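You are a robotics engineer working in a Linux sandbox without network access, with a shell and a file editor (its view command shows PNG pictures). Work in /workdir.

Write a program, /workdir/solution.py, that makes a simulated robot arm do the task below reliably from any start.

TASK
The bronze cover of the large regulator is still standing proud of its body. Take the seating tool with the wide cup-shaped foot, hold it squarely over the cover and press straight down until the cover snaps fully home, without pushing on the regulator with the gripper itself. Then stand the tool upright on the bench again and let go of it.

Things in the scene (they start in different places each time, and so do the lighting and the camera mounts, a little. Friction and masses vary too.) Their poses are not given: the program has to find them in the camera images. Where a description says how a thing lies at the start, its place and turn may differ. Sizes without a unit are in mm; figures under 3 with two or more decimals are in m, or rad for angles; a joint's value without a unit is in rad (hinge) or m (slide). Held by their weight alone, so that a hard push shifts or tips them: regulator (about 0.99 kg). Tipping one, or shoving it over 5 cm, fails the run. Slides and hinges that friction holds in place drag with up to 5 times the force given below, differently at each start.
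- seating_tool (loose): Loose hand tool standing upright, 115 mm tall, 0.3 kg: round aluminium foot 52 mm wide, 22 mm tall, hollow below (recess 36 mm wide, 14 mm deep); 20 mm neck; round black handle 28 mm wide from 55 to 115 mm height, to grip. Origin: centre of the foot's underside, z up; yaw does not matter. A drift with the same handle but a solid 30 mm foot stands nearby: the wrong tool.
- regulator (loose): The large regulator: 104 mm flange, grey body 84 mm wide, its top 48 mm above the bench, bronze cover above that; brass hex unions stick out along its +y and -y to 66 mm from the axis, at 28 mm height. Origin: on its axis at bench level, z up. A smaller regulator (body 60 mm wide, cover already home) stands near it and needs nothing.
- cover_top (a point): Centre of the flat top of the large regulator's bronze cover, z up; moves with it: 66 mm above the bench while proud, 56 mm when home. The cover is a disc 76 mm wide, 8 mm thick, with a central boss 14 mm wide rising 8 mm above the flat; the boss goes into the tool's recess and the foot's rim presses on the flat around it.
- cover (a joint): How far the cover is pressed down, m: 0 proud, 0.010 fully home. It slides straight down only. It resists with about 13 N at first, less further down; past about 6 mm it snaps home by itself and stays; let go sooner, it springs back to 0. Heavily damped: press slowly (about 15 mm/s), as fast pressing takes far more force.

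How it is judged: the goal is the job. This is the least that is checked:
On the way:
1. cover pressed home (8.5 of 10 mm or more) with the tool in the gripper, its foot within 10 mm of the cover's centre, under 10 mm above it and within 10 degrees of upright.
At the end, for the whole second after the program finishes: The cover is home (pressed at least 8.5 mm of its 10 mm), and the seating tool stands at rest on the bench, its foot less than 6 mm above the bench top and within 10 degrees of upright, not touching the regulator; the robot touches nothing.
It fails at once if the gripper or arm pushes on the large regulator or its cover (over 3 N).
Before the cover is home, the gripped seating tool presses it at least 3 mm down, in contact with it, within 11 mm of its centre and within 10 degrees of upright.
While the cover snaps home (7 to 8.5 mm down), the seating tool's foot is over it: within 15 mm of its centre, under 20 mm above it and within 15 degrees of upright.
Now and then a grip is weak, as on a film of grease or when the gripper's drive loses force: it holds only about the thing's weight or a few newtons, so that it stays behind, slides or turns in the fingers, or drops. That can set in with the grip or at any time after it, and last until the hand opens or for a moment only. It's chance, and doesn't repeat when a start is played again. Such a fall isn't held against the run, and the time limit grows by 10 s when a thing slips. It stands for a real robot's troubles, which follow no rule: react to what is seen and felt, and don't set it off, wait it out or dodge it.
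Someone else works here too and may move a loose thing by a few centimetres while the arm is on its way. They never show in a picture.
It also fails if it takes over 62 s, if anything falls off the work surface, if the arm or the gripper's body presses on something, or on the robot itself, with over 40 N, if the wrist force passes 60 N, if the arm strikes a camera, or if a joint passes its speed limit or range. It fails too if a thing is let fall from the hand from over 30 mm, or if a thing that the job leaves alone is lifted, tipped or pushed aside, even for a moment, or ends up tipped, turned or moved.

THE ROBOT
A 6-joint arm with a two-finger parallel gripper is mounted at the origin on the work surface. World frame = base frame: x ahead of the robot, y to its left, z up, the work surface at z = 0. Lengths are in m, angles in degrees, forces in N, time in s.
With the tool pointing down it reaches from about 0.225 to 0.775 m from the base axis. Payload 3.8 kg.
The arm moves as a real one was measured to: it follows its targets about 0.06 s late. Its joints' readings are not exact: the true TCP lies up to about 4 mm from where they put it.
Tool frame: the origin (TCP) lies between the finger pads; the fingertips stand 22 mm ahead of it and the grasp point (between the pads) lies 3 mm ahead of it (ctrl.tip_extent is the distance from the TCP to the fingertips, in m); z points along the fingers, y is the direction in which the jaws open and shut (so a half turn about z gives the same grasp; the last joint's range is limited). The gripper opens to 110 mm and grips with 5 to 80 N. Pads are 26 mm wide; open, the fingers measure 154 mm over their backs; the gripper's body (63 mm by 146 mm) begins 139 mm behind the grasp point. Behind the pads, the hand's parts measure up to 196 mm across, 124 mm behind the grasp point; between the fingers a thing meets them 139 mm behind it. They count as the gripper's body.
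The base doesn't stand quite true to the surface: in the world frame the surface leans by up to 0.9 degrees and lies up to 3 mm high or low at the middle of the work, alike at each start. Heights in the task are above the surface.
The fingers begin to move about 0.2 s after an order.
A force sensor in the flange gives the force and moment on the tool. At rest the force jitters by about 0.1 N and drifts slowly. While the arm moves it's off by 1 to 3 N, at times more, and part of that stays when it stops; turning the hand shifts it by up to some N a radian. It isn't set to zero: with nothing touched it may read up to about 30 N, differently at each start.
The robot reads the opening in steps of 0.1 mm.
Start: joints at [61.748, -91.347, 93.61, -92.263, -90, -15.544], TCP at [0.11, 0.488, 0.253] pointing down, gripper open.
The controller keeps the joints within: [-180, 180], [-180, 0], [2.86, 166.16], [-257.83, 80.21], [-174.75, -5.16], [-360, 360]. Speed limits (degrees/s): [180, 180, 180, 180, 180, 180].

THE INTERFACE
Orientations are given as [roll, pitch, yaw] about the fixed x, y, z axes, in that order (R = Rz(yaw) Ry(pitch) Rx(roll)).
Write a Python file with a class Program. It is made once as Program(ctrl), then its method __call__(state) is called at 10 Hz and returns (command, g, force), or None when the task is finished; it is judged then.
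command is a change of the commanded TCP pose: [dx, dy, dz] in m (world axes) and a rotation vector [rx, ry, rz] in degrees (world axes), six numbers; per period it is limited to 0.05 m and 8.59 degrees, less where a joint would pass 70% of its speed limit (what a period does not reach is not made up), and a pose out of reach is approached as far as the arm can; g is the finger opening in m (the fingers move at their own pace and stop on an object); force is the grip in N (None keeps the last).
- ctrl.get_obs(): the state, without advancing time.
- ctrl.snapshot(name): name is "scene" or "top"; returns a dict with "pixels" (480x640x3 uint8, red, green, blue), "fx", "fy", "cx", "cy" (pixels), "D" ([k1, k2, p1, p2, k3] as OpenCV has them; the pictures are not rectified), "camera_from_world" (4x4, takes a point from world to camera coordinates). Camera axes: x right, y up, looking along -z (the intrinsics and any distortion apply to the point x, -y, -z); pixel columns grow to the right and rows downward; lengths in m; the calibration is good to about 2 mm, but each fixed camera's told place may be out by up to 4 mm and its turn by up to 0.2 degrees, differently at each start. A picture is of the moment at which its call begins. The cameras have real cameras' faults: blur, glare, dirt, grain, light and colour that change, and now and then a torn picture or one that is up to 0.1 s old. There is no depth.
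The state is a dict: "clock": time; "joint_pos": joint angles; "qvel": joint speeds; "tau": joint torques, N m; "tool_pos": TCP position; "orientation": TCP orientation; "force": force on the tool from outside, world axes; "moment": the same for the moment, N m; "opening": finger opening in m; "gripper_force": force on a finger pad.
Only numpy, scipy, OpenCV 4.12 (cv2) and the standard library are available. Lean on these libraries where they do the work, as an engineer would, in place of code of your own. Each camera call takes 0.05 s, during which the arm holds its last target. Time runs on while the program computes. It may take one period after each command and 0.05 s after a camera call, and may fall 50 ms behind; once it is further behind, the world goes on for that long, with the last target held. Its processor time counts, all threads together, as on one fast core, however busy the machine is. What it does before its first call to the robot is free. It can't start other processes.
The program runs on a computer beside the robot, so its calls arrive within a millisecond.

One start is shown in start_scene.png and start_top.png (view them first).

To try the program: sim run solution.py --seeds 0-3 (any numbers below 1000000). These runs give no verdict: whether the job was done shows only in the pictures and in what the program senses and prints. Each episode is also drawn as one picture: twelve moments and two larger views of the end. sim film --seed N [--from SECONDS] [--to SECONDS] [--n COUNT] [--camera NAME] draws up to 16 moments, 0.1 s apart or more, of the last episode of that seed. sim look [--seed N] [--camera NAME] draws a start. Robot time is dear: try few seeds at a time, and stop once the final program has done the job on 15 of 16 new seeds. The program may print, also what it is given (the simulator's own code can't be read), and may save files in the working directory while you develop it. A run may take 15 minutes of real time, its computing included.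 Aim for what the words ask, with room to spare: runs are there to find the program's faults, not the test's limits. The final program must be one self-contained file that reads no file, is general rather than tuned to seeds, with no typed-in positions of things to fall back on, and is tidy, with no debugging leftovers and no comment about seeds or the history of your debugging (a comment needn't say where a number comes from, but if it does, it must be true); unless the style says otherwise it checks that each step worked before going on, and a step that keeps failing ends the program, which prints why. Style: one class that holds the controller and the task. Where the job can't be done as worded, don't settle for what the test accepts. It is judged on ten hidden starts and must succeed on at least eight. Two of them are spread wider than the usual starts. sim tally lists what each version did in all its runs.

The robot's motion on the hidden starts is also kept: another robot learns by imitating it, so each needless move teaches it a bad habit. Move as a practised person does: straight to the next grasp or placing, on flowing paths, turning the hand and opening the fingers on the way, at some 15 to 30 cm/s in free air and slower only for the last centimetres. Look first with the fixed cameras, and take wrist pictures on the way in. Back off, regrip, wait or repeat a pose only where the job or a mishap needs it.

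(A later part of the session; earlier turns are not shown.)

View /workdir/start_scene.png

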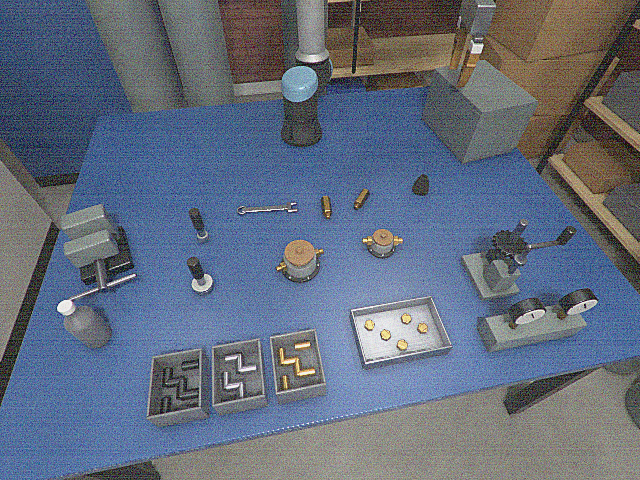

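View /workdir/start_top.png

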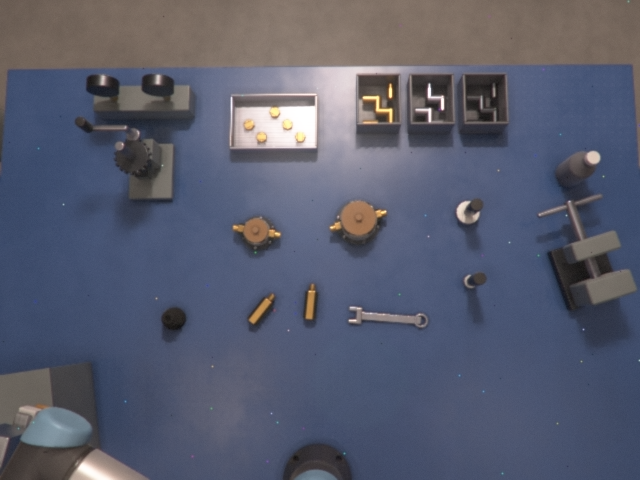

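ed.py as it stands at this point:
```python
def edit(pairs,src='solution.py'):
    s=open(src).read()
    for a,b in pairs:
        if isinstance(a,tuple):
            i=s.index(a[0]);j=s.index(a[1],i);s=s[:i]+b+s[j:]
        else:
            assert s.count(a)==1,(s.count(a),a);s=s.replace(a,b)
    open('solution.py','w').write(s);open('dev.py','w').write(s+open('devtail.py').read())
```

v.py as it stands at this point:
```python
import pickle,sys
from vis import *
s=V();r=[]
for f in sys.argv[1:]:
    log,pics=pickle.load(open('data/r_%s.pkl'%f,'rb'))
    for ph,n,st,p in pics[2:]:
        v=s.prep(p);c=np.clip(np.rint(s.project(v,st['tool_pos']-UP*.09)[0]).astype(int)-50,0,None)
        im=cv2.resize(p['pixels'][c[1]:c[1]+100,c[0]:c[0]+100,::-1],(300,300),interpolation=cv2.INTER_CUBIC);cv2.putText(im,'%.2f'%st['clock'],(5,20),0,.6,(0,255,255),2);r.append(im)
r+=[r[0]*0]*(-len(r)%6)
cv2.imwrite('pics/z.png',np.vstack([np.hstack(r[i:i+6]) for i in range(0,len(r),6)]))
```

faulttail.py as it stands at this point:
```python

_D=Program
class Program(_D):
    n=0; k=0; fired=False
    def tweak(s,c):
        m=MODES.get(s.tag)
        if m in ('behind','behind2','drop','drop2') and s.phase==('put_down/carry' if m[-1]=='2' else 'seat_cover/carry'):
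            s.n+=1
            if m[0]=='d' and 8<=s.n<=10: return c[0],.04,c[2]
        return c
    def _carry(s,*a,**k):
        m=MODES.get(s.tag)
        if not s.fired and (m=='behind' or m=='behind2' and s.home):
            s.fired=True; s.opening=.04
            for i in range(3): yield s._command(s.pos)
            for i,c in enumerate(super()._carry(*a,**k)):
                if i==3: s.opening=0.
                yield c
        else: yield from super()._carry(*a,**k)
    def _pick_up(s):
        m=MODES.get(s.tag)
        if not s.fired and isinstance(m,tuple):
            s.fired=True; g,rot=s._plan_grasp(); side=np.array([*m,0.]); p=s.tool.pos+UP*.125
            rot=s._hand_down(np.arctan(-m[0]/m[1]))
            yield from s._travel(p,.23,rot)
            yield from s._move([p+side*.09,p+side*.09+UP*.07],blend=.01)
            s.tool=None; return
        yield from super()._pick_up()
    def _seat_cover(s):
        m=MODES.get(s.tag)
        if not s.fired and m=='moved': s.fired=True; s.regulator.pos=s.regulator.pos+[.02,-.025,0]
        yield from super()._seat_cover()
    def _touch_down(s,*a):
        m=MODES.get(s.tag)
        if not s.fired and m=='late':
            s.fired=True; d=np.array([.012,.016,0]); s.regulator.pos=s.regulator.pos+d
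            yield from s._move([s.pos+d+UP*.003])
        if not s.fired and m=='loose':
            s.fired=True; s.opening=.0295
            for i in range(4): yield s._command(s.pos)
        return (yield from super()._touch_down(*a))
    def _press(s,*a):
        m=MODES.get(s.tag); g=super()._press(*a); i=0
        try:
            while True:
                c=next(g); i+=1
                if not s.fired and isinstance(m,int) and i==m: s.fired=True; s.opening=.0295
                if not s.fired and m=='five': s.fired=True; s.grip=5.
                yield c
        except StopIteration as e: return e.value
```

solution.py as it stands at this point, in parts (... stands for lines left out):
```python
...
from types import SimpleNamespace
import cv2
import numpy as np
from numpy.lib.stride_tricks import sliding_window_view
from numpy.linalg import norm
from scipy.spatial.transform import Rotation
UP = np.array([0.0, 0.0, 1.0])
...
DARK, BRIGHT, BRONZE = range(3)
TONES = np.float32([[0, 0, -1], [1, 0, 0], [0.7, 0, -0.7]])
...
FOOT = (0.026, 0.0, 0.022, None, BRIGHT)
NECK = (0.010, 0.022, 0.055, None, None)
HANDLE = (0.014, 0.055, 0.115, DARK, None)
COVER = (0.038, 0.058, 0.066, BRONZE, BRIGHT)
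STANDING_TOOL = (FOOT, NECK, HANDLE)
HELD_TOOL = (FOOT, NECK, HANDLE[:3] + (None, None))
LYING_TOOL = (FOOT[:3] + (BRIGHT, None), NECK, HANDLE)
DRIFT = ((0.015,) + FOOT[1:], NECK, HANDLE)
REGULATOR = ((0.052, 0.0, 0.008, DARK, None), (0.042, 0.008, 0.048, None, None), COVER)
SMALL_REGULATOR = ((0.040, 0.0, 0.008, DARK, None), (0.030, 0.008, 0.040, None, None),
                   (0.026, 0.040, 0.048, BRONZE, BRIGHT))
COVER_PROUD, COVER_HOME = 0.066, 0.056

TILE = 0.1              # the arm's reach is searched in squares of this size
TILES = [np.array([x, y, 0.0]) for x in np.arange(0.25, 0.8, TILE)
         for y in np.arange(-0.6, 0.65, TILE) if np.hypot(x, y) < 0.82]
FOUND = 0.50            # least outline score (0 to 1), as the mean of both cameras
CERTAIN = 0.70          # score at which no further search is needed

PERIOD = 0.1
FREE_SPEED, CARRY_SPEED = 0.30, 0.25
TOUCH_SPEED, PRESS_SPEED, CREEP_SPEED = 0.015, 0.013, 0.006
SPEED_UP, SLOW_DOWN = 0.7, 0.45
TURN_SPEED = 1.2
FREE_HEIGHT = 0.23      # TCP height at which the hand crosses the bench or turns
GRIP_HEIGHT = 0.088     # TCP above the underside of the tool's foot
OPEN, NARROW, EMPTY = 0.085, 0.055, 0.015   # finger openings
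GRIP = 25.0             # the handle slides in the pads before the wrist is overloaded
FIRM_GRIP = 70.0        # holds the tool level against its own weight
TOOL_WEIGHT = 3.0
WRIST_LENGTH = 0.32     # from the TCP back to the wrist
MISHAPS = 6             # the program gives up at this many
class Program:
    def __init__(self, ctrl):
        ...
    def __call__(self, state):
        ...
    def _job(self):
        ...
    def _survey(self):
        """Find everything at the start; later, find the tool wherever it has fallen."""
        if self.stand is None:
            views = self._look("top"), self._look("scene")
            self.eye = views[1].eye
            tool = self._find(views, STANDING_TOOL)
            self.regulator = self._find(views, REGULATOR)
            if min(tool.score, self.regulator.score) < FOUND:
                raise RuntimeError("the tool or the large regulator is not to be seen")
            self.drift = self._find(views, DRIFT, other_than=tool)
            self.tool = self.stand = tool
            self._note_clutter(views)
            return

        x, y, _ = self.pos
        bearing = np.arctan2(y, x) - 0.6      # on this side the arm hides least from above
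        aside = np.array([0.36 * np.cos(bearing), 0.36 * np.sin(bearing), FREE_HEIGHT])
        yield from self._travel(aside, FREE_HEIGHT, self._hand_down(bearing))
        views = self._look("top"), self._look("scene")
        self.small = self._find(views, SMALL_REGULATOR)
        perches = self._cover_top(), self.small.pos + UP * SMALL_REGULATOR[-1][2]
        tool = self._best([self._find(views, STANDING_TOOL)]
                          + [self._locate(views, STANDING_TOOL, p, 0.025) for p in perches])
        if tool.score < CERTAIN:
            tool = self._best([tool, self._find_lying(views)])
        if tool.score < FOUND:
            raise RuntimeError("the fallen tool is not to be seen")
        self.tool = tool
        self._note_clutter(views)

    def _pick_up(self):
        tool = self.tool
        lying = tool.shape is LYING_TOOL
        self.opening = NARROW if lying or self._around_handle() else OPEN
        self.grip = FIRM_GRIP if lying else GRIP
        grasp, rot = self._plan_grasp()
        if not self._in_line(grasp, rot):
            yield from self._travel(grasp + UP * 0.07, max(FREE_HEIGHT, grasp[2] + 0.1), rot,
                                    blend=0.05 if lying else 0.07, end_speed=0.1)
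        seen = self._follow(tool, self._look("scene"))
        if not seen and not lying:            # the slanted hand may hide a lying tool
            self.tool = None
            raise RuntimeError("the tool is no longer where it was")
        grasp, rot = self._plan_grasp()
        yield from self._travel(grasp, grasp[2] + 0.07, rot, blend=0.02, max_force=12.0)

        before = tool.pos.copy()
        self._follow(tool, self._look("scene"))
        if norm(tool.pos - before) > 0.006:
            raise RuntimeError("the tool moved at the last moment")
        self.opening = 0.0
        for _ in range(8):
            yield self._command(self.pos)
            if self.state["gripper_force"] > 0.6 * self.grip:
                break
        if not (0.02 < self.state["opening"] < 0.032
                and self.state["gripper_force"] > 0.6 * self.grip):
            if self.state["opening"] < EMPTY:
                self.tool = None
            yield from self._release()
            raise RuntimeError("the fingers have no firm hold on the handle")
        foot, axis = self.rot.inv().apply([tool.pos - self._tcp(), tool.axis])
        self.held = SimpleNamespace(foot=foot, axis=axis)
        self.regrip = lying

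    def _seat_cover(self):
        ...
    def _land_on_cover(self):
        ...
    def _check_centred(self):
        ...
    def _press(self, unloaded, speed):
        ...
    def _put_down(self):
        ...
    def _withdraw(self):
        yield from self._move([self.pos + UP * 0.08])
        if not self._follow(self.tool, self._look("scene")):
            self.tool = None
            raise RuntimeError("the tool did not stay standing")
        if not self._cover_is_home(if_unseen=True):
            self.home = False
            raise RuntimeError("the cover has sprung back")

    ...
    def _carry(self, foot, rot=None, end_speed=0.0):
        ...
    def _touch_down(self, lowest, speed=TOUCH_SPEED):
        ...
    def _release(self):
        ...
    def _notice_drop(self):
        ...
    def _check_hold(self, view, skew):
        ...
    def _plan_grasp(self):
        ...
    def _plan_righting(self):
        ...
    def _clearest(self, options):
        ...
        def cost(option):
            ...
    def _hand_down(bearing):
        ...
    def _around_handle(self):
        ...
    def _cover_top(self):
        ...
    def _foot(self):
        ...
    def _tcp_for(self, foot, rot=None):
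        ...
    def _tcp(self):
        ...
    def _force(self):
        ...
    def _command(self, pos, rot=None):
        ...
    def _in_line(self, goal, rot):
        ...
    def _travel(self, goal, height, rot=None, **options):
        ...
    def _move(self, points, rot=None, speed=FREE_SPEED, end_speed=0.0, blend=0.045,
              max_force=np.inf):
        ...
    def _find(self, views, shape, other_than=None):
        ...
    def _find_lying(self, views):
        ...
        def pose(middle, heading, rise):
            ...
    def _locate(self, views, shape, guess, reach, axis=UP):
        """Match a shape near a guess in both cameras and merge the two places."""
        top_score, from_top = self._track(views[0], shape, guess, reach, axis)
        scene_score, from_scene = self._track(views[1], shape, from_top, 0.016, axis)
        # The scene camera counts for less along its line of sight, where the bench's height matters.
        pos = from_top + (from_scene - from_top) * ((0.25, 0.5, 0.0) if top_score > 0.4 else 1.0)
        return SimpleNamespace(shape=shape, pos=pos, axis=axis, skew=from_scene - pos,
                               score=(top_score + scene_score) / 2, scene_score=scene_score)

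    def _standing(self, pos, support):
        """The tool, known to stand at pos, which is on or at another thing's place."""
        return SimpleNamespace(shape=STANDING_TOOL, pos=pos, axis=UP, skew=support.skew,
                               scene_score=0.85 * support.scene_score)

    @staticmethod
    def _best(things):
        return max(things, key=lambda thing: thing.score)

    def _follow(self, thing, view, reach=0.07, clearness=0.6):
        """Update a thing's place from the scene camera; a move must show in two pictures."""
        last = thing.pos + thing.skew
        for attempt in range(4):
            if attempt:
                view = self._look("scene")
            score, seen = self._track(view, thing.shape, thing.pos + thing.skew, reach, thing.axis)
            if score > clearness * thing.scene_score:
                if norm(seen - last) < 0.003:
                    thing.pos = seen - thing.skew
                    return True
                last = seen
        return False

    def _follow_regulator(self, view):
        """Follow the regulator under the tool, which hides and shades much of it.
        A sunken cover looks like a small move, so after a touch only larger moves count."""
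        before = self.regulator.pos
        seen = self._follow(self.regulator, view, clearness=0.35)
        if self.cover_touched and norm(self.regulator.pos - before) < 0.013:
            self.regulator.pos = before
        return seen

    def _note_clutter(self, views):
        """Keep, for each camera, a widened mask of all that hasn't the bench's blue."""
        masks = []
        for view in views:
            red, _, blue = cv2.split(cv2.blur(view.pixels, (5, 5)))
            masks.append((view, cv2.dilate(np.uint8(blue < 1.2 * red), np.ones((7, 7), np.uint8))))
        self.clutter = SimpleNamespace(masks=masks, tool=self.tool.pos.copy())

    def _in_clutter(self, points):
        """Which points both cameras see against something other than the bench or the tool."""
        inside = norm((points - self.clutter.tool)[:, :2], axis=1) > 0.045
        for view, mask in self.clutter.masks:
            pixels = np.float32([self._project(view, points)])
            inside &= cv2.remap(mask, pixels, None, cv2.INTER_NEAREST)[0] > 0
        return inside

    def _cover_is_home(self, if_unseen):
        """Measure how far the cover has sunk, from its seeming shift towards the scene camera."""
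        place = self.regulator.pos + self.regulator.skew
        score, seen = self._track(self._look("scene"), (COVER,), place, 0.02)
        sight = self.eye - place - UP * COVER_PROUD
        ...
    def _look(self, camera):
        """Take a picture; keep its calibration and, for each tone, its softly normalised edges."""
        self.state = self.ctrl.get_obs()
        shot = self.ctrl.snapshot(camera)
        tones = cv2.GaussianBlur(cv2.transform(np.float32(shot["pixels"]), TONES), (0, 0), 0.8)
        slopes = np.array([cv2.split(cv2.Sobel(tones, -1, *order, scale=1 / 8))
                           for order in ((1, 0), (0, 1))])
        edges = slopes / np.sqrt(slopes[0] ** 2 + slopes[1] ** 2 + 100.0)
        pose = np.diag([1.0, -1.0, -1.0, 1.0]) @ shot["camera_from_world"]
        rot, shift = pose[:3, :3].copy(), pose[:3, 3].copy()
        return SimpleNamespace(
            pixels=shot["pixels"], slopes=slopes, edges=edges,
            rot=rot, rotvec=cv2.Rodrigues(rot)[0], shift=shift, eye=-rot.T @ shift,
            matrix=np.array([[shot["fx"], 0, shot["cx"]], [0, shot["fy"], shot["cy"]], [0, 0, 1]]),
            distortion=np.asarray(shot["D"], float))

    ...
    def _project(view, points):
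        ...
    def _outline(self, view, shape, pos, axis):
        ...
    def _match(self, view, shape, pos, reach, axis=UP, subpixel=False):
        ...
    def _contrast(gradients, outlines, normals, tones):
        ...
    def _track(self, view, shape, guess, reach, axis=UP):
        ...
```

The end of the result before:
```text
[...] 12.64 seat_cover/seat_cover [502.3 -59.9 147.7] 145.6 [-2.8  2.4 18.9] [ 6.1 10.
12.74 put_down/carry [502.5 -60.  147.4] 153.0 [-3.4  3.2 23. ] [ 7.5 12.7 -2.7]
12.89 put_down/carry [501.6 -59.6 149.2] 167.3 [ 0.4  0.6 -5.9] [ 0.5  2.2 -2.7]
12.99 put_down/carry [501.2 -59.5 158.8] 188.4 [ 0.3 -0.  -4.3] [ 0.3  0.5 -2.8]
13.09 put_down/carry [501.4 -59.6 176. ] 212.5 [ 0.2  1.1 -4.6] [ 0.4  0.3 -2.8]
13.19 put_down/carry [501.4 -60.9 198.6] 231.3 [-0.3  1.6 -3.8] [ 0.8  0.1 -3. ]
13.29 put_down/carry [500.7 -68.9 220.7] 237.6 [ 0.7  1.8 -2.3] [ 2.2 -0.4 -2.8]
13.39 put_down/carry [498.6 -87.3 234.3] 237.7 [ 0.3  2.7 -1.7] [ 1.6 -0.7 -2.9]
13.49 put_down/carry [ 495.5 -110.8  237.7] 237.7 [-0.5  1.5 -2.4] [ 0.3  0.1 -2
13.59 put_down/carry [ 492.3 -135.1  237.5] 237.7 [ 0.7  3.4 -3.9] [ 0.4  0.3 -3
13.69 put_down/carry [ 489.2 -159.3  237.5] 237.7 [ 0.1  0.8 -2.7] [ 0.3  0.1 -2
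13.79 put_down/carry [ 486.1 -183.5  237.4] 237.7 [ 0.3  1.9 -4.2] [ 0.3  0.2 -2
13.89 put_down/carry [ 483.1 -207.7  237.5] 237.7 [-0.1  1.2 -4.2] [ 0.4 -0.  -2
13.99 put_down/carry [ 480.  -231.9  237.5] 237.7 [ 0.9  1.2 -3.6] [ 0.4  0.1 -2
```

```bash
cd /workdir; python3 - <<'E'
from ed import edit
edit([
('''reach=0.07, clearness=0.6):
        """Update a thing's place from the scene camera; a move must show in two pictures."""''','''reach=0.07, clearness=0.6, slack=0.0):
        """Update a thing's place from the scene camera; False if it isn't to be seen.
        A move counts if it shows in two pictures and is larger than the slack."""'''),
('''                    thing.pos = seen - thing.skew
''','''                    if norm(seen - thing.skew - thing.pos) > slack:
                        thing.pos = seen - thing.skew
'''),
(("    def _follow_regulator","    def _note_clutter"),'''    def _follow_regulator(self, view):
        """Follow the regulator under the tool, which hides and shades much of it."""
        return self._follow(self.regulator, view, clearness=0.35,
                            slack=SINK_SLACK if self.cover_touched else 0.0)

'''),
("\nPERIOD = 0.1","SINK_SLACK = 0.013      # a sinking cover, and a tool on it, seem to move sideways by up to this\n\nPERIOD = 0.1"),
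('''        seen = self._follow(tool, self._look("scene"))''','''        slack = SINK_SLACK if self._around_handle() and tool.pos[2] > 0.01 else 0.0
        seen = self._follow(tool, self._look("scene"), slack=slack)'''),
('''        self._follow(tool, self._look("scene"))
''','''        self._follow(tool, self._look("scene"), slack=slack)
'''),
])
E
(cat dev.py faulttail.py; echo "MODES={23725:'five',16843:1}") > fault.py; sim run fault.py --seeds 114-115 | grep -v drawn
```

```text
seed 114: ran (13.97 s, 0.17 s of it while the program computed)
  peaks (forces smoothed over 0.04 s; joint_speed as a share of its limit): {'wrist_N': 10.45, 'joint_speed': 0.32}
  printed:
    tag 23725
    find 0.89 [ 458.2 -239.1]; find 0.79 [465.1 -22. ]; find 0.79 [ 410.8 -306.5]; 3.5 tool 0.97 [-0.  0.]; 4.1 tool 0.96 [-0.  0.]; hold True [0.3 1.3 0. ]; 6.3 reg 0.63 [0.9 0.2]; 7.5 reg 0.68 [-0.4  0.1]; 7.5 cover 0.60 [-0.9  0.2]; 7.5 CENTRE 0.84 [0.1 0.3]; 8.7 cover 0.66 [ 6.5 -1.9]; hold True [ 0.1 -1.   0. ]; 12.6 tool 0.97 [-0.1 -0.7]; 12.6 cover 0.91 [ 7.4 -1.7]; Done: the cover is home and the tool stands on the bench.
seed 115: ran (18.63 s, 0.18 s of it while the program computed)
  peaks (forces smoothed over 0.04 s; joint_speed as a share of its limit): {'wrist_N': 26.3, 'joint_speed': 0.34}
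  printed:
    tag 16843
    find 0.90 [ 465.3 -351.2]; find 0.70 [495.2 -59.2]; find 0.83 [ 469.1 -272.6]; 3.9 tool 0.97 [0. 0.]; 4.5 tool 0.97 [0. 0.]; hold True [-0.1 -0.6  0. ]; 7.2 reg 0.68 [-0. -0.]; 8.5 reg 0.75 [-0. -0.]; 8.5 cover 0.69 [-0.4  0.1]; 8.5 CENTRE 0.98 [ 1.3 -0.2]; 10.4 cover 0.68 [ 3.5 -0.3]; At 10.4 s, the handle slid in the fingers; trying again.
    10.5 tool 0.75 [ 6.  -0.4]; 10.6 tool 0.75 [ 6.  -0.4]; 10.9 tool 0.76 [ 6.  -0.4]; 11.0 tool 0.76 [ 6.  -0.4]; 12.8 cover 0.70 [ 8.1 -1.1]; hold True [ 0.8 -2.5 -8.2]; 17.2 tool 0.97 [1.3 0. ]; 17.3 cover 0.89 [ 8.1 -1.1]; Done: the cover is home and the tool stands on the bench.
2 run
```

```bash
cd /workdir; sim run solution.py --seeds 200-207 | grep -v -e 'printed:' -e drawn
```

```text
seed 200: ran (17.76 s, 0.16 s of it while the program computed)
  peaks (forces smoothed over 0.04 s; joint_speed as a share of its limit): {'wrist_N': 13.05, 'joint_speed': 0.32}
    Done: the cover is home and the tool stands on the bench.
seed 201: ran (15.48 s, 0.18 s of it while the program computed)
  peaks (forces smoothed over 0.04 s; joint_speed as a share of its limit): {'wrist_N': 11.12, 'joint_speed': 0.33}
    Done: the cover is home and the tool stands on the bench.
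seed 202: ran (15.18 s, 0.18 s of it while the program computed)
  peaks (forces smoothed over 0.04 s; joint_speed as a share of its limit): {'wrist_N': 12.15, 'joint_speed': 0.26}
    Done: the cover is home and the tool stands on the bench.
seed 203: ran (22.03 s, 0.23 s of it while the program computed)
  peaks (forces smoothed over 0.04 s; joint_speed as a share of its limit): {'wrist_N': 5.79, 'joint_speed': 0.5}; upsets: ['seating_tool was moved 23 mm at 3.7 s']
    At 5.2 s, the tool moved at the last moment; trying again.
    At 8.6 s, the tool moved at the last moment; trying again.
    At 11.8 s, the tool moved at the last moment; trying again.
    At 14.3 s, the tool moved at the last moment; trying again.
    At 16.9 s, the tool moved at the last moment; trying again.
    Giving up: the fingers have no firm hold on the handle.
seed 204: ran (17.03 s, 0.13 s of it while the program computed)
  peaks (forces smoothed over 0.04 s; joint_speed as a share of its limit): {'wrist_N': 11.14, 'joint_speed': 0.32}
    Done: the cover is home and the tool stands on the bench.
seed 205: ran (15.89 s, 0.14 s of it while the program computed)
  peaks (forces smoothed over 0.04 s; joint_speed as a share of its limit): {'wrist_N': 10.48, 'joint_speed': 0.31}; upsets: ['seating_tool was moved 21 mm at 3.0 s']
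    Done: the cover is home and the tool stands on the bench.
seed 206: ran (17.38 s, 0.13 s of it while the program computed)
  peaks (forces smoothed over 0.04 s; joint_speed as a share of its limit): {'wrist_N': 12.58, 'joint_speed': 0.39}; upsets: ['seating_tool was moved 22 mm at 3.3 s']
    Done: the cover is home and the tool stands on the bench.
seed 207: ran (16.49 s, 0.14 s of it while the program computed)
  peaks (forces smoothed over 0.04 s; joint_speed as a share of its limit): {'wrist_N': 12.28, 'joint_speed': 0.29}; upsets: ['seating_tool was moved 16 mm at 2.6 s']
    Done: the cover is home and the tool stands on the bench.
8 run
```

```bash
cd /workdir; sim run dev.py --seeds 203 | tee o; t=$(grep -o 'tag [0-9]*' o | cut -c5-); python3 v.py $t; python3 - $t <<'E'
import cv2,pickle,numpy as np,sys
z=cv2.imread('pics/z.png');log,pics=pickle.load(open('data/r_%s.pkl'%sys.argv[1],'rb'))
a=np.hstack([cv2.resize(pics[k][3]['pixels'][:,:,::-1],(600,450)) for k in (0,1,4)])
cv2.imwrite('pics/z.png',np.vstack([a,z[:900]]))
E
```

View /workdir/pics/z.png

```text
seed 203: ran (20.62 s, 0.17 s of it while the program computed)
  peaks (forces smoothed over 0.04 s; joint_speed as a share of its limit): {'wrist_N': 6.34, 'joint_speed': 0.5}; upsets: ['seating_tool was moved 23 mm at 3.6 s']
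  printed:
    tag 59231
    find 0.56 [ 430.  -384.1]; find 0.81 [545.  272.5]; find 0.73 [ 615.2 -352. ]; 3.9 tool 0.22 [-2.5 19.6]; 3.9 tool 0.21 [-2.4 19.9]; 5.1 tool 0.25 [-79.9 -43.4]; 5.1 tool 0.25 [-79.3 -42.7]; At 5.1 s, the tool moved at the last moment; trying again.
    7.4 tool 0.23 [79.3 42.7]; 7.4 tool 0.23 [79.3 42.7]; 8.4 tool 0.30 [-30.1 -59.8]; 8.4 tool 0.31 [-26.2 -58.3]; 8.5 tool 0.30 [-25.7 -58.3]; At 8.5 s, the tool moved at the last moment; trying again.
    10.2 tool 0.38 [-128.4  -78.4]; 10.3 tool 0.35 [-125.   -76.8]; 10.3 tool 0.35 [-122.1  -75.2]; 10.4 tool 0.35 [-124.   -76.7]; 11.6 tool 0.33 [-26.2 -62.7]; 11.7 tool 0.33 [-23.3  41.7]; 11.7 tool 0.34 [-23.3  41.7]; At 11.7 s, the tool moved at the last moment; trying again.
    13.0 tool 0.30 [-112.1   16.7]; 13.0 tool 0.31 [-110.7   17.5]; 14.1 tool 0.34 [-28.8 -61.4]; 14.1 tool 0.35 [-29.5 -61.9]; At 14.1 s, the tool moved at the last moment; trying again.
    15.5 tool 0.31 [-126.9   12.2]; 15.5 tool 0.30 [-121.    13.7]; 15.6 tool 0.32 [-120.9   14.2]; 16.6 tool 0.38 [-31.5 -62.8]; 16.7 tool 0.39 [-32.2 -62.8]; At 16.7 s, the tool moved at the last moment; trying again.
    18.0 tool 0.28 [-143.3    5.1]; 18.1 tool 0.25 [-143.2    5.6]; 19.2 tool 0.29 [-35.5 -64. ]; 19.3 tool 0.28 [-33.7 -63.4]; Giving up: the tool moved at the last moment.
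seed 203 drawn, picture: /workdir/pics/film_70_203.png
1 run
```

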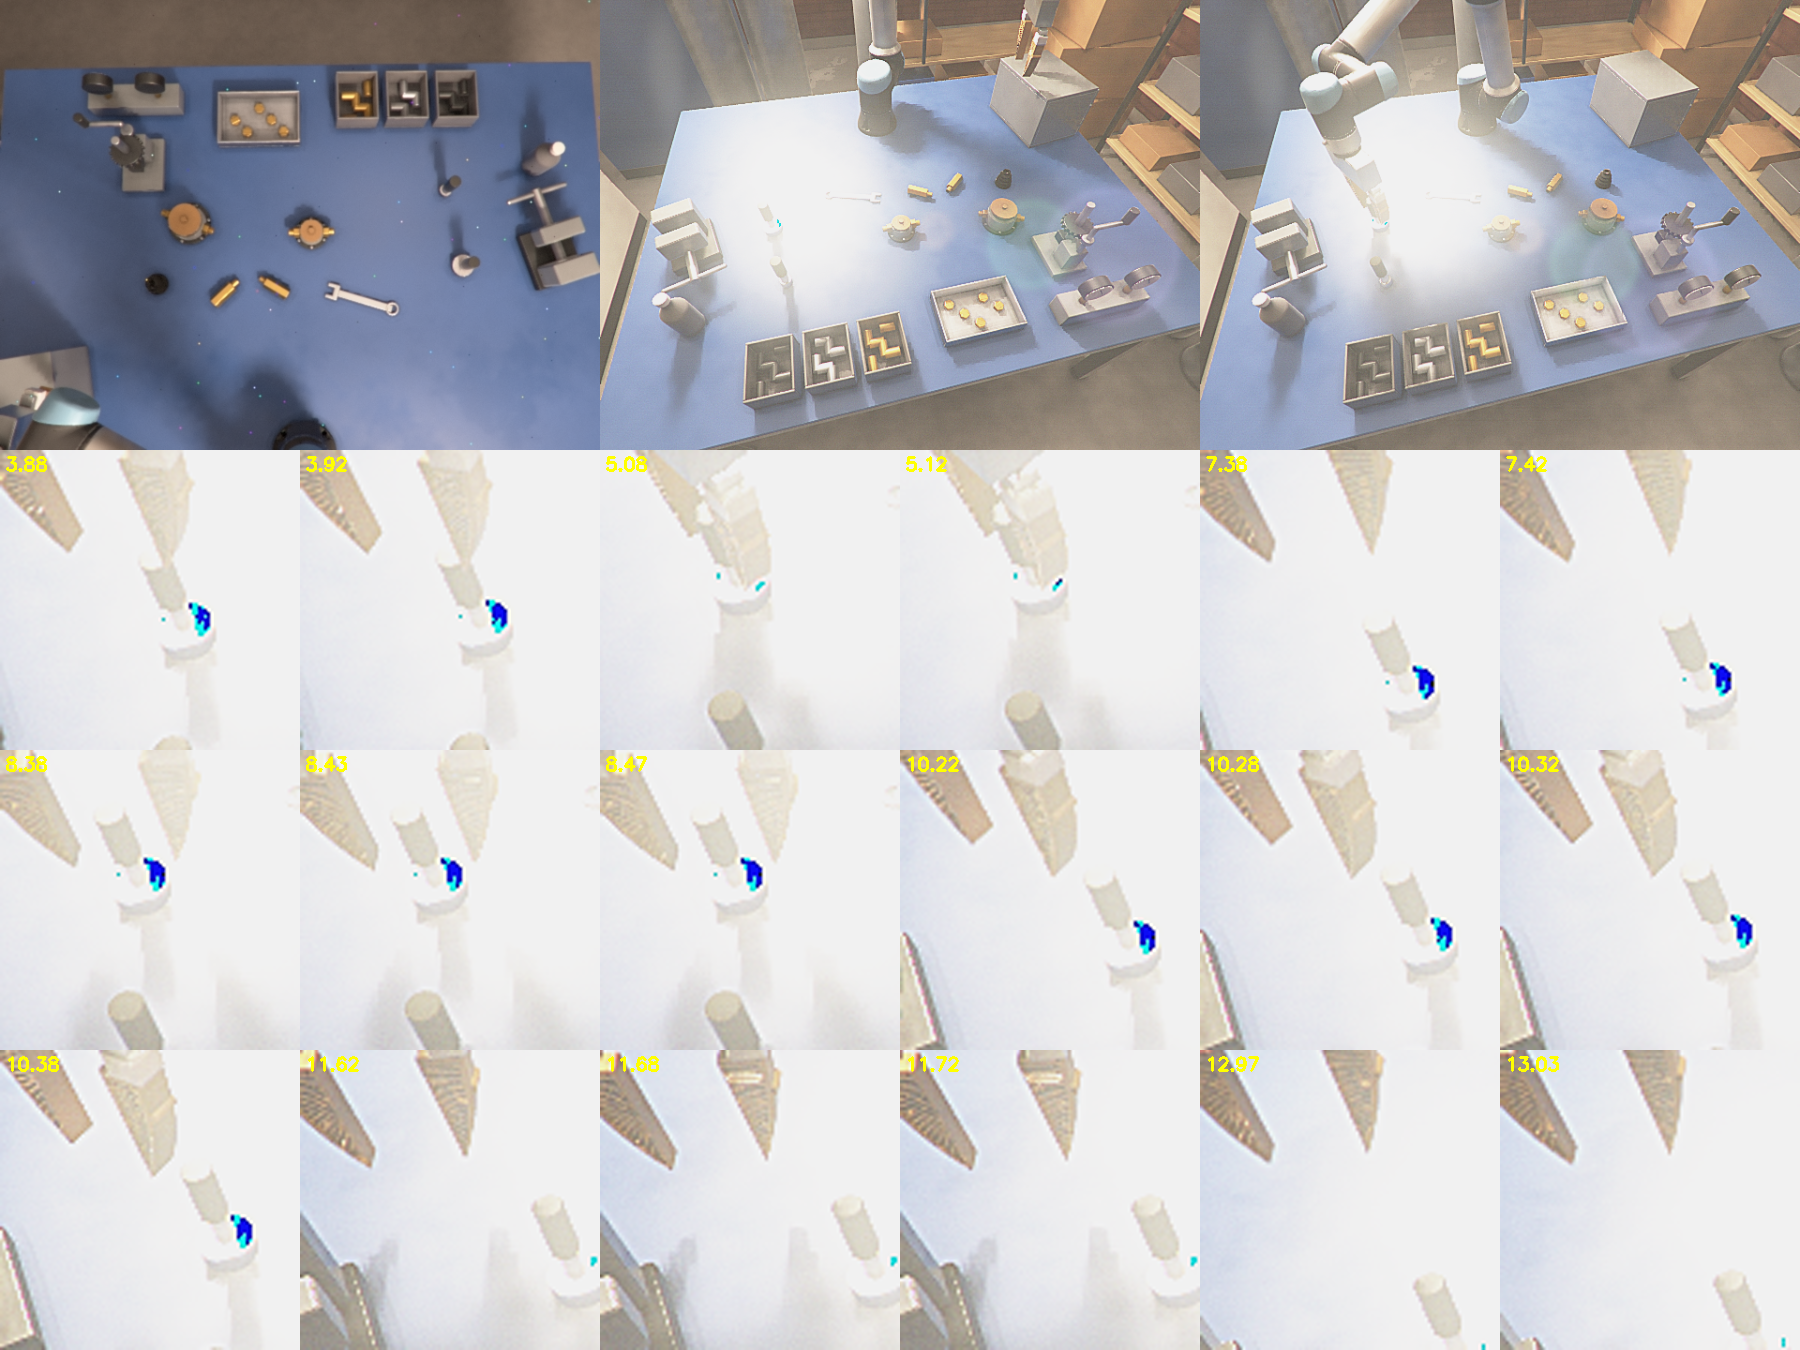

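```bash
cd /workdir; cp solution.py sol_b.py; python3 - <<'E'
from ed import edit
edit([
('''        edges = slopes / np.sqrt(slopes[0] ** 2 + slopes[1] ** 2 + 100.0)
''','''        whiteness = np.float32(cv2.blur(shot["pixels"][:, :, 0], (21, 21)))
        faint = np.clip((250 - whiteness) / 10, 2.0, 10.0)      # glare washes edges out
        edges = slopes / np.sqrt(slopes[0] ** 2 + slopes[1] ** 2 + faint ** 2)
'''),
(("    def _follow(self","    def _follow_regulator"),'''    def _follow(self, thing, view, reach=0.06, clearness=0.6, slack=0.0):
        """Update a thing's place from the scene camera; False if it isn't to be seen.
        A move counts if it shows in two pictures and is larger than the slack."""
        last = place = thing.pos + thing.skew
        for attempt in range(4):
            if attempt:
                view = self._look("scene")
            still, moved = (self._track(view, thing.shape, place, r, thing.axis) for r in (0.004, reach))
            has_moved = moved[0] > still[0] + 0.12 and norm(moved[1] - place) < reach
            score, seen = moved if has_moved else still
            if score > clearness * max(thing.scene_score, 0.6):
                if norm(seen - last) < 0.003:
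                    if norm(seen - place) > slack:
                        thing.pos = seen - thing.skew
                    return True
                last = seen
        return False

'''),
(("    def _note_clutter","            pixels = np.float32([self._project"),'''    def _note_clutter(self, views):
        """Keep, for each camera, a widened mask of all that is neither bench blue nor the tool."""
        self.clutter, tool = [], self.tool
        for view in views:
            red, _, blue = cv2.split(cv2.blur(view.pixels, (5, 5)))
            mask = np.uint8(blue < 1.2 * red)
            hull = cv2.convexHull(np.int32(self._outline(view, tool.shape, tool.pos, tool.axis)[0]))
            for thickness in (cv2.FILLED, 10):
                cv2.drawContours(mask, [hull], 0, 0, thickness)
            self.clutter.append((view, cv2.dilate(mask, np.ones((7, 7), np.uint8))))

    def _in_clutter(self, points):
        """Which points both cameras see against something other than the bench or the tool."""
        inside = np.ones(len(points), bool)
        for view, mask in self.clutter:
'''),
('''        pos = from_top + (from_scene - from_top) * ((0.25, 0.5, 0.0) if top_score > 0.4 else 1.0)
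''','''        share = (0.25, 0.5, 0.0) if min(top_score, scene_score) > 0.4 else float(scene_score > top_score)
        pos = from_top + (from_scene - from_top) * share
'''),
("score=(top_score + scene_score) / 2, scene_score=scene_score)","score=(top_score + scene_score) / 2, scene_score=scene_score,\n                               refound=False)"),
("scene_score=0.85 * support.scene_score)","scene_score=0.85 * support.scene_score, refound=False)"),
('''        self.tool = tool
        self._note_clutter''','''        self.tool, tool.refound = tool, True
        self._note_clutter'''),
("        if not seen and not lying:            # the slanted hand may hide a lying tool\n","        if not seen and not tool.refound:     # glare or the hand may hide it from this one camera\n"),
('''        yield from self._move([self.pos + UP * 0.08])
        if not self._follow(self.tool, self._look("scene")):
            self.tool = None
            raise RuntimeError("the tool did not stay standing")
''','''        if not self.tool.refound:
            yield from self._move([self.pos + UP * 0.08])
            if not self._follow(self.tool, self._look("scene")):
                self.tool = None
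                raise RuntimeError("the tool is not seen standing")
'''),
('''        self._follow(tool, self._look("scene"), slack=slack)
''','''        self._follow(tool, self._look("scene"), clearness=0.75, slack=slack)
'''),
])
E
cat > t5.py <<'E'
import pickle,glob,time,numpy as np,solution,sol_b
from scipy.spatial.transform import Rotation as R
np.set_printoptions(precision=1,suppress=True,linewidth=200)
class C:
    def get_obs(s): return s.p[2]
    def snapshot(s,n): return s.p[3]
for f in sorted(glob.glob('data/r_*')):
    log,pics=pickle.load(open(f,'rb'));M=solution
    c=C();P=M.Program(c);V=[]
    for p in pics[:9]: c.p=p;t=time.time();V.append(P._look(p[1]));t=time.time()-t
    T=P._find(V[:2],M.STANDING_TOOL);r=P._find(V[:2],M.REGULATOR);d=P._find(V[:2],M.DRIFT,T)
    P.tool=P.stand=T;P.regulator=r;P.drift=d;P.eye=V[1].eye;P.pos=np.array([.1,.5,.25]);P.rot=P._hand_down(1.35);P._note_clutter(V[:2])
    out=[]
    for p,v in zip(pics[2:],V[2:]):
        if p[1]=='top':break
        c.p=p
        if p[0].startswith('pick'): a=T.pos.copy();ok=P._follow(T,v);out.append('t%d %.2f %.0f'%(ok,P._track(v,T.shape,T.pos+T.skew,.004)[0],1e3*np.linalg.norm(T.pos-a)))
        elif p[0]=='seat_cover/carry' or p[0].startswith('seat'): a=r.pos.copy();ok=P._follow_regulator(v);out.append('r%d %.0f'%(ok,1e3*np.linalg.norm(r.pos-a)));break
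    print(f[7:-4].ljust(5),'%.2f/%.2f %.2f %.2f'%(T.score,T.scene_score,r.score,d.score),T.pos[:2]*1e3,'yaw %.0f'%(P._plan_grasp()[1].as_euler('xyz',True)[2]%360-180),' | '.join(out))
print(t)
E
OMP_NUM_THREADS=1 python3 t5.py
```

```text
13344 0.92/0.97 0.86 0.90 [ 417.5 -195.5] yaw -3 t1 0.97 0 | t1 0.98 0 | r1 1
13865 0.94/0.97 0.82 0.73 [ 592.3 -298.9] yaw -6 t1 0.97 0 | t1 0.97 0 | r1 0
14755 0.89/0.99 0.80 0.88 [ 420.  -364.3] yaw -6 t1 0.98 0 | t1 0.99 0 | r1 0
14857 0.93/0.97 0.84 0.89 [ 442.7 -326.2] yaw 8 t1 0.96 25 | t1 0.94 0 | t1 0.95 0 | r1 0
16371 0.93/0.98 0.83 0.85 [ 438.7 -250.2] yaw -15 t1 0.98 16 | t1 0.98 0 | t1 0.98 0 | r1 1
16843 0.90/0.97 0.71 0.83 [ 465.3 -351.2] yaw 35 t1 0.97 0 | t1 0.97 0 | r1 1
23725 0.89/0.97 0.79 0.79 [ 458.2 -239.1] yaw 14 t1 0.97 0 | t1 0.96 0 | r1 1
55149 0.94/0.97 0.83 0.88 [ 510.3 -306.7] yaw -13 t1 0.95 0 | t1 0.95 0 | r1 0
55951 0.93/0.95 0.82 0.90 [ 583.6 -235.2] yaw -14 t1 0.96 20 | t1 0.96 0 | t1 0.95 0 | r1 0
5680  0.95/0.97 0.79 0.91 [ 550.4 -409. ] yaw -36 
59231 0.69/0.47 0.82 0.82 [ 430.  -384.3] yaw -10 t0 0.27 0 | t0 0.21 0 | t0 0.14 0 | t0 0.18 0 | t0 0.23 0 | t0 0.25 0 | t0 0.14 0
607   0.94/0.97 0.87 0.92 [ 480.4 -330.2] yaw 6 t1 0.96 22 | t1 0.95 0 | t1 0.96 0 | r1 0
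68604 0.87/0.92 0.83 0.92 [ 517.3 -453.6] yaw 10 t1 0.94 0 | t1 0.94 0 | r1 0
78625 0.91/0.92 0.83 0.90 [ 406.2 -427.1] yaw 8 t1 0.91 0 | t1 0.89 0 | r1 0
79427 0.84/0.77 0.87 0.82 [ 492.8 -284.1] yaw -7 t1 0.74 0 | t1 0.81 0 | r1 0
82932 0.92/0.98 0.80 0.93 [ 405.8 -193.6] yaw 3 t1 0.98 0 | t1 0.95 0 | r1 0
84572 0.91/0.98 0.77 0.87 [ 501.1 -377.4] yaw 5 t1 0.98 32 | t1 0.98 0 | t1 0.99 0 | r1 0
90792 0.91/0.93 0.74 0.86 [ 667.6 -133.2] yaw -9 t1 0.98 35 | t1 0.98 0 | t1 0.98 0 | r1 1
97946 0.92/0.96 0.81 0.89 [ 576.2 -295.7] yaw -12 t1 0.97 0 | t1 0.97 0 | r1 1
0.01932668685913086
```

```bash
cd /workdir; sim run solution.py --seeds 203 | grep -v 'printed:'
```

```text
seed 203: ran (26.61 s, 0.36 s of it while the program computed)
  peaks (forces smoothed over 0.04 s; joint_speed as a share of its limit): {'wrist_N': 10.72, 'joint_speed': 0.37}; upsets: ['seating_tool was moved 23 mm at 3.6 s']
    At 4.0 s, the tool is no longer where it was; trying again.
    At 22.9 s, the tool is not seen standing; trying again.
    Done: the cover is home and the tool stands on the bench.
seed 203 drawn, picture: /workdir/pics/film_71_203.png
1 run
```

```bash
cd /workdir; sed -i 's/the tool is no longer where it was/the tool is not seen where it was/' solution.py; sim run solution.py --seeds 300-307 | grep -v -e 'printed:' -e drawn
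```

```text
seed 300: ran (15.91 s, 0.16 s of it while the program computed)
  peaks (forces smoothed over 0.04 s; joint_speed as a share of its limit): {'wrist_N': 11.75, 'joint_speed': 0.42}; upsets: ['seating_tool was moved 15 mm at 3.4 s']
    Done: the cover is home and the tool stands on the bench.
seed 301: ran (14.48 s, 0.13 s of it while the program computed)
  peaks (forces smoothed over 0.04 s; joint_speed as a share of its limit): {'wrist_N': 9.77, 'joint_speed': 0.3}; upsets: ['seating_tool was moved 23 mm at 3.1 s']
    Done: the cover is home and the tool stands on the bench.
seed 302: ran (13.59 s, 0.14 s of it while the program computed)
  peaks (forces smoothed over 0.04 s; joint_speed as a share of its limit): {'wrist_N': 12.34, 'joint_speed': 0.3}; upsets: ['seating_tool was moved 35 mm at 2.6 s']
    Done: the cover is home and the tool stands on the bench.
seed 303: ran (12.84 s, 0.14 s of it while the program computed)
  peaks (forces smoothed over 0.04 s; joint_speed as a share of its limit): {'wrist_N': 11.54, 'joint_speed': 0.29}
    Done: the cover is home and the tool stands on the bench.
seed 304: ran (16.33 s, 0.13 s of it while the program computed)
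  peaks (forces smoothed over 0.04 s; joint_speed as a share of its limit): {'wrist_N': 11.18, 'joint_speed': 0.33}
    Done: the cover is home and the tool stands on the bench.
seed 305: ran (13.22 s, 0.17 s of it while the program computed)
  peaks (forces smoothed over 0.04 s; joint_speed as a share of its limit): {'wrist_N': 11.19, 'joint_speed': 0.28}; upsets: ['seating_tool was moved 32 mm at 2.5 s']
    Done: the cover is home and the tool stands on the bench.
seed 306: ran (14.42 s, 0.17 s of it while the program computed)
  peaks (forces smoothed over 0.04 s; joint_speed as a share of its limit): {'wrist_N': 12.54, 'joint_speed': 0.27}; upsets: ['seating_tool was moved 31 mm at 3.0 s']
    Done: the cover is home and the tool stands on the bench.
seed 307: ran (16.45 s, 0.15 s of it while the program computed)
  peaks (forces smoothed over 0.04 s; joint_speed as a share of its limit): {'wrist_N': 13.02, 'joint_speed': 0.3}
    Done: the cover is home and the tool stands on the bench.
8 run
```

```bash
cd /workdir; sim run solution.py --seeds 308-315 | grep -v -e 'printed:' -e drawn; python3 - <<'E'
import cv2,glob,numpy as np
r=[]
for s in range(300,316):
    im=cv2.imread(sorted(glob.glob('pics/film_*_%d.png'%s))[-1])[800:1030,720:1060]
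    im=cv2.resize(im,None,fx=1.4,fy=1.4,interpolation=cv2.INTER_CUBIC);cv2.putText(im,str(s),(5,20),0,.7,(0,255,255),2);r.append(im)
cv2.imwrite('pics/z.png',np.vstack([np.hstack(r[i:i+4]) for i in range(0,16,4)]))
E
sim tally | tail -8; grep -n -i -E 'seed|debug|pickle|open\(|^class |^import|^from' solution.py
```

View /workdir/pics/z.png

```text
seed 308: ran (20.17 s, 0.17 s of it while the program computed)
  peaks (forces smoothed over 0.04 s; joint_speed as a share of its limit): {'wrist_N': 12.63, 'joint_speed': 0.29}; upsets: ['seating_tool was moved 21 mm at 3.3 s']
    At 11.1 s, the handle slid in the fingers; trying again.
    At 13.4 s, the handle slid in the fingers; trying again.
    Done: the cover is home and the tool stands on the bench.
seed 309: ran (18.05 s, 0.15 s of it while the program computed)
  peaks (forces smoothed over 0.04 s; joint_speed as a share of its limit): {'wrist_N': 10.68, 'joint_speed': 0.33}
    Done: the cover is home and the tool stands on the bench.
seed 310: ran (17.76 s, 0.16 s of it while the program computed)
  peaks (forces smoothed over 0.04 s; joint_speed as a share of its limit): {'wrist_N': 9.76, 'joint_speed': 0.42}
    Done: the cover is home and the tool stands on the bench.
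seed 311: ran (15.85 s, 0.15 s of it while the program computed)
  peaks (forces smoothed over 0.04 s; joint_speed as a share of its limit): {'wrist_N': 11.58, 'joint_speed': 0.31}
    Done: the cover is home and the tool stands on the bench.
seed 312: ran (17.07 s, 0.12 s of it while the program computed)
  peaks (forces smoothed over 0.04 s; joint_speed as a share of its limit): {'wrist_N': 11.81, 'joint_speed': 0.39}; upsets: ['seating_tool was moved 31 mm at 3.0 s']
    Done: the cover is home and the tool stands on the bench.
seed 313: ran (14.48 s, 0.13 s of it while the program computed)
  peaks (forces smoothed over 0.04 s; joint_speed as a share of its limit): {'wrist_N': 12.07, 'joint_speed': 0.27}; upsets: ['seating_tool was moved 16 mm at 2.3 s']
    Done: the cover is home and the tool stands on the bench.
seed 314: ran (13.81 s, 0.16 s of it while the program computed)
  peaks (forces smoothed over 0.04 s; joint_speed as a share of its limit): {'wrist_N': 12.11, 'joint_speed': 0.34}; upsets: ['seating_tool was moved 18 mm at 2.8 s']
    Done: the cover is home and the tool stands on the bench.
seed 315: ran (14.25 s, 0.15 s of it while the program computed)
  peaks (forces smoothed over 0.04 s; joint_speed as a share of its limit): {'wrist_N': 11.2, 'joint_speed': 0.29}
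    Done: the cover is home and the tool stands on the bench.
8 run
version 9, solution.py: 16 runs, on seeds 100-115; peak wrist force 32 N, highest fall 0 mm, largest shift of a thing to be left alone 0 mm
version 10, dev.py: 2 runs, on seeds 114-115; peak wrist force 12 N, highest fall 0 mm, largest shift of a thing to be left alone 0 mm
version 11, fault.py: 4 runs, on seeds 16-17,114-115; peak wrist force 24 N, highest fall 0 mm, largest shift of a thing to be left alone 0 mm
version 12, fault.py: 2 runs, on seeds 114-115; peak wrist force 26 N, highest fall 0 mm, largest shift of a thing to be left alone 0 mm
version 13, solution.py: 8 runs, on seeds 200-207; peak wrist force 13 N, highest fall 0 mm, largest shift of a thing to be left alone 0 mm
version 14, dev.py: 1 runs, on seeds 203; peak wrist force 6 N, highest fall 0 mm, largest shift of a thing to be left alone 0 mm
version 15, solution.py: 1 runs, on seeds 203; peak wrist force 11 N, highest fall 0 mm, largest shift of a thing to be left alone 0 mm
version 16, solution.py as it stands: 16 runs, on seeds 300-315; peak wrist force 13 N, highest fall 0 mm, largest shift of a thing to be left alone 0 mm
6:from types import SimpleNamespace
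8:import cv2
9:import numpy as np
10:from numpy.lib.stride_tricks import sliding_window_view
11:from numpy.linalg import norm
12:from scipy.spatial.transform import Rotation
57:class Program:
```

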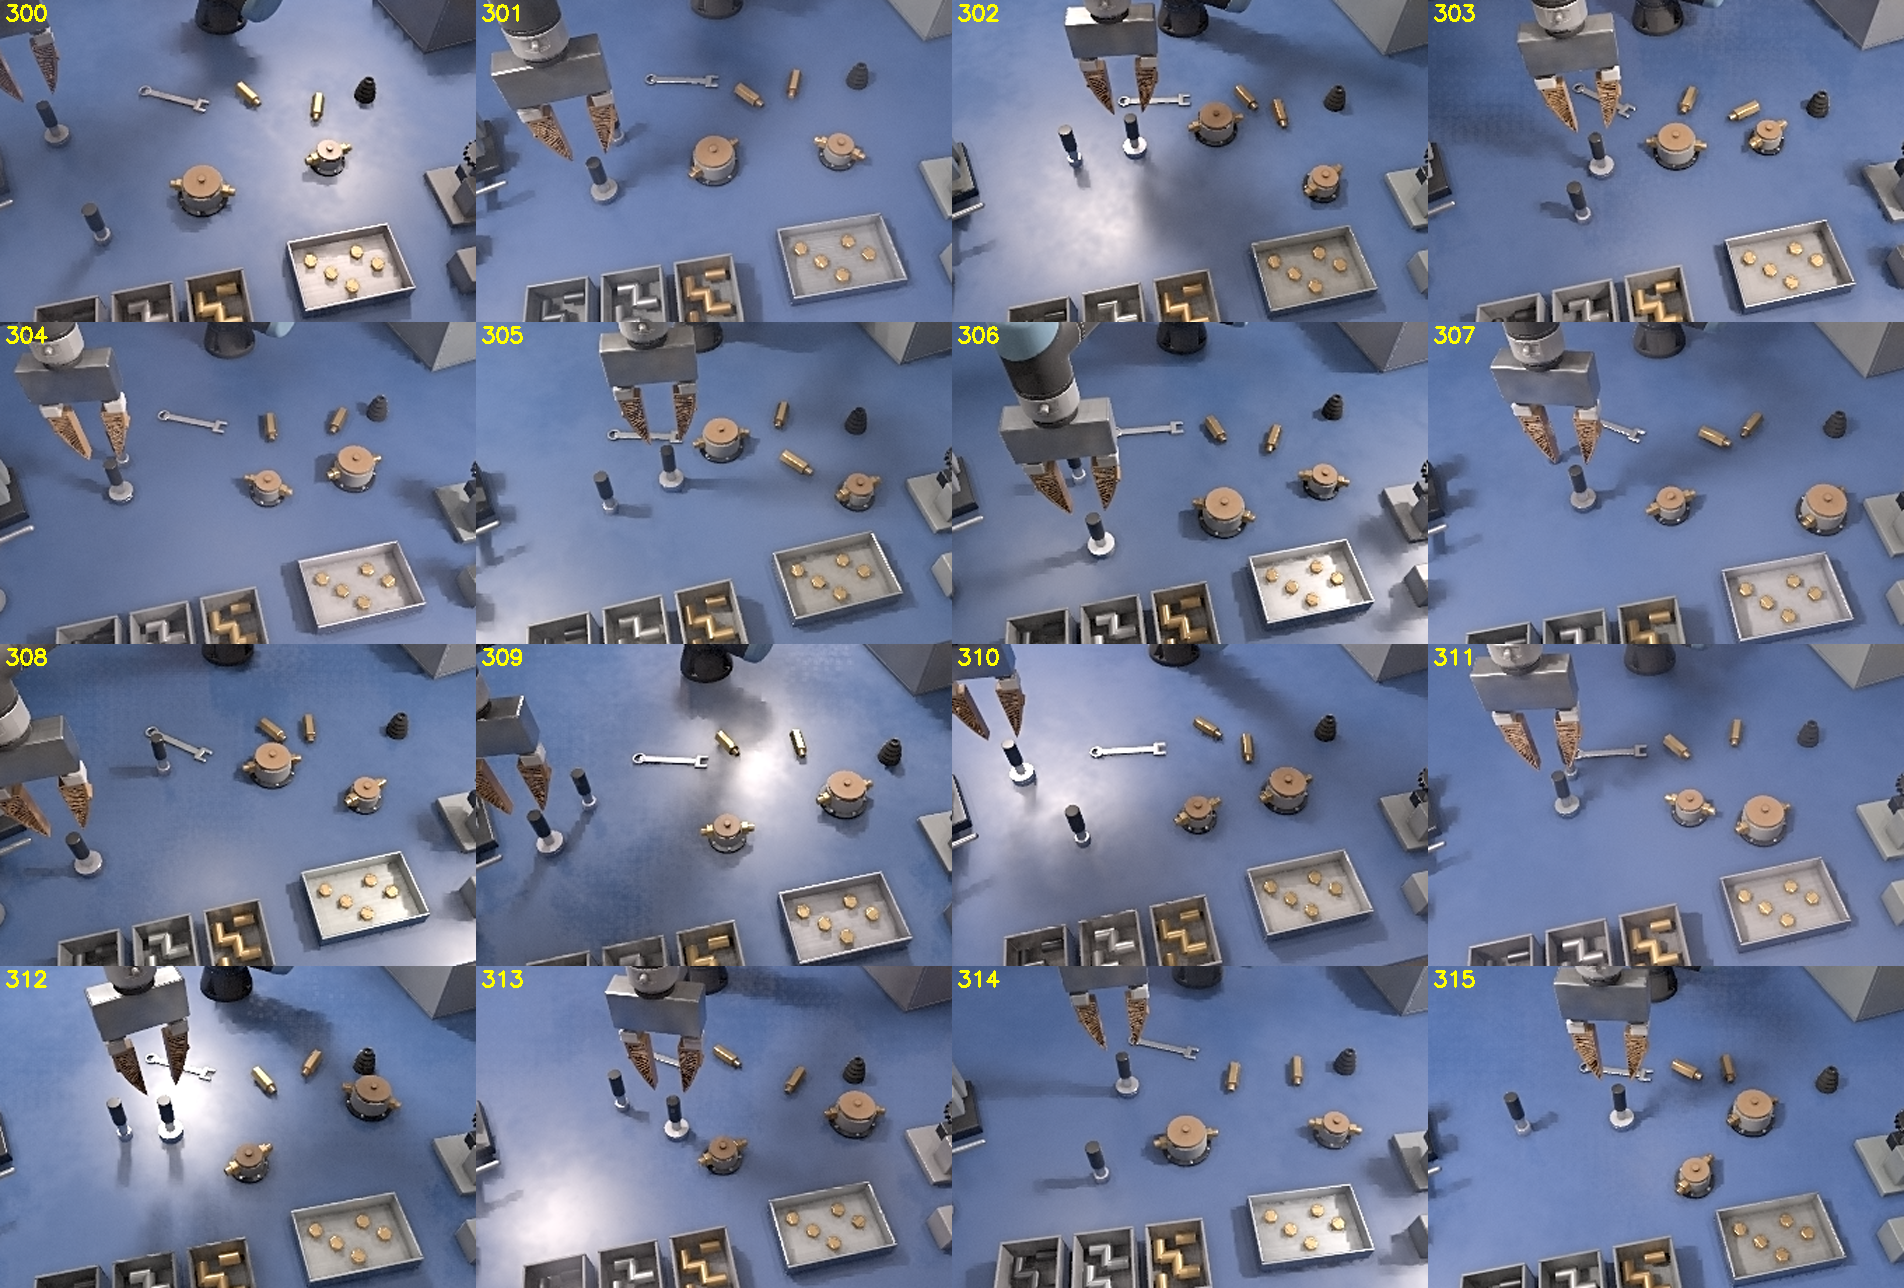

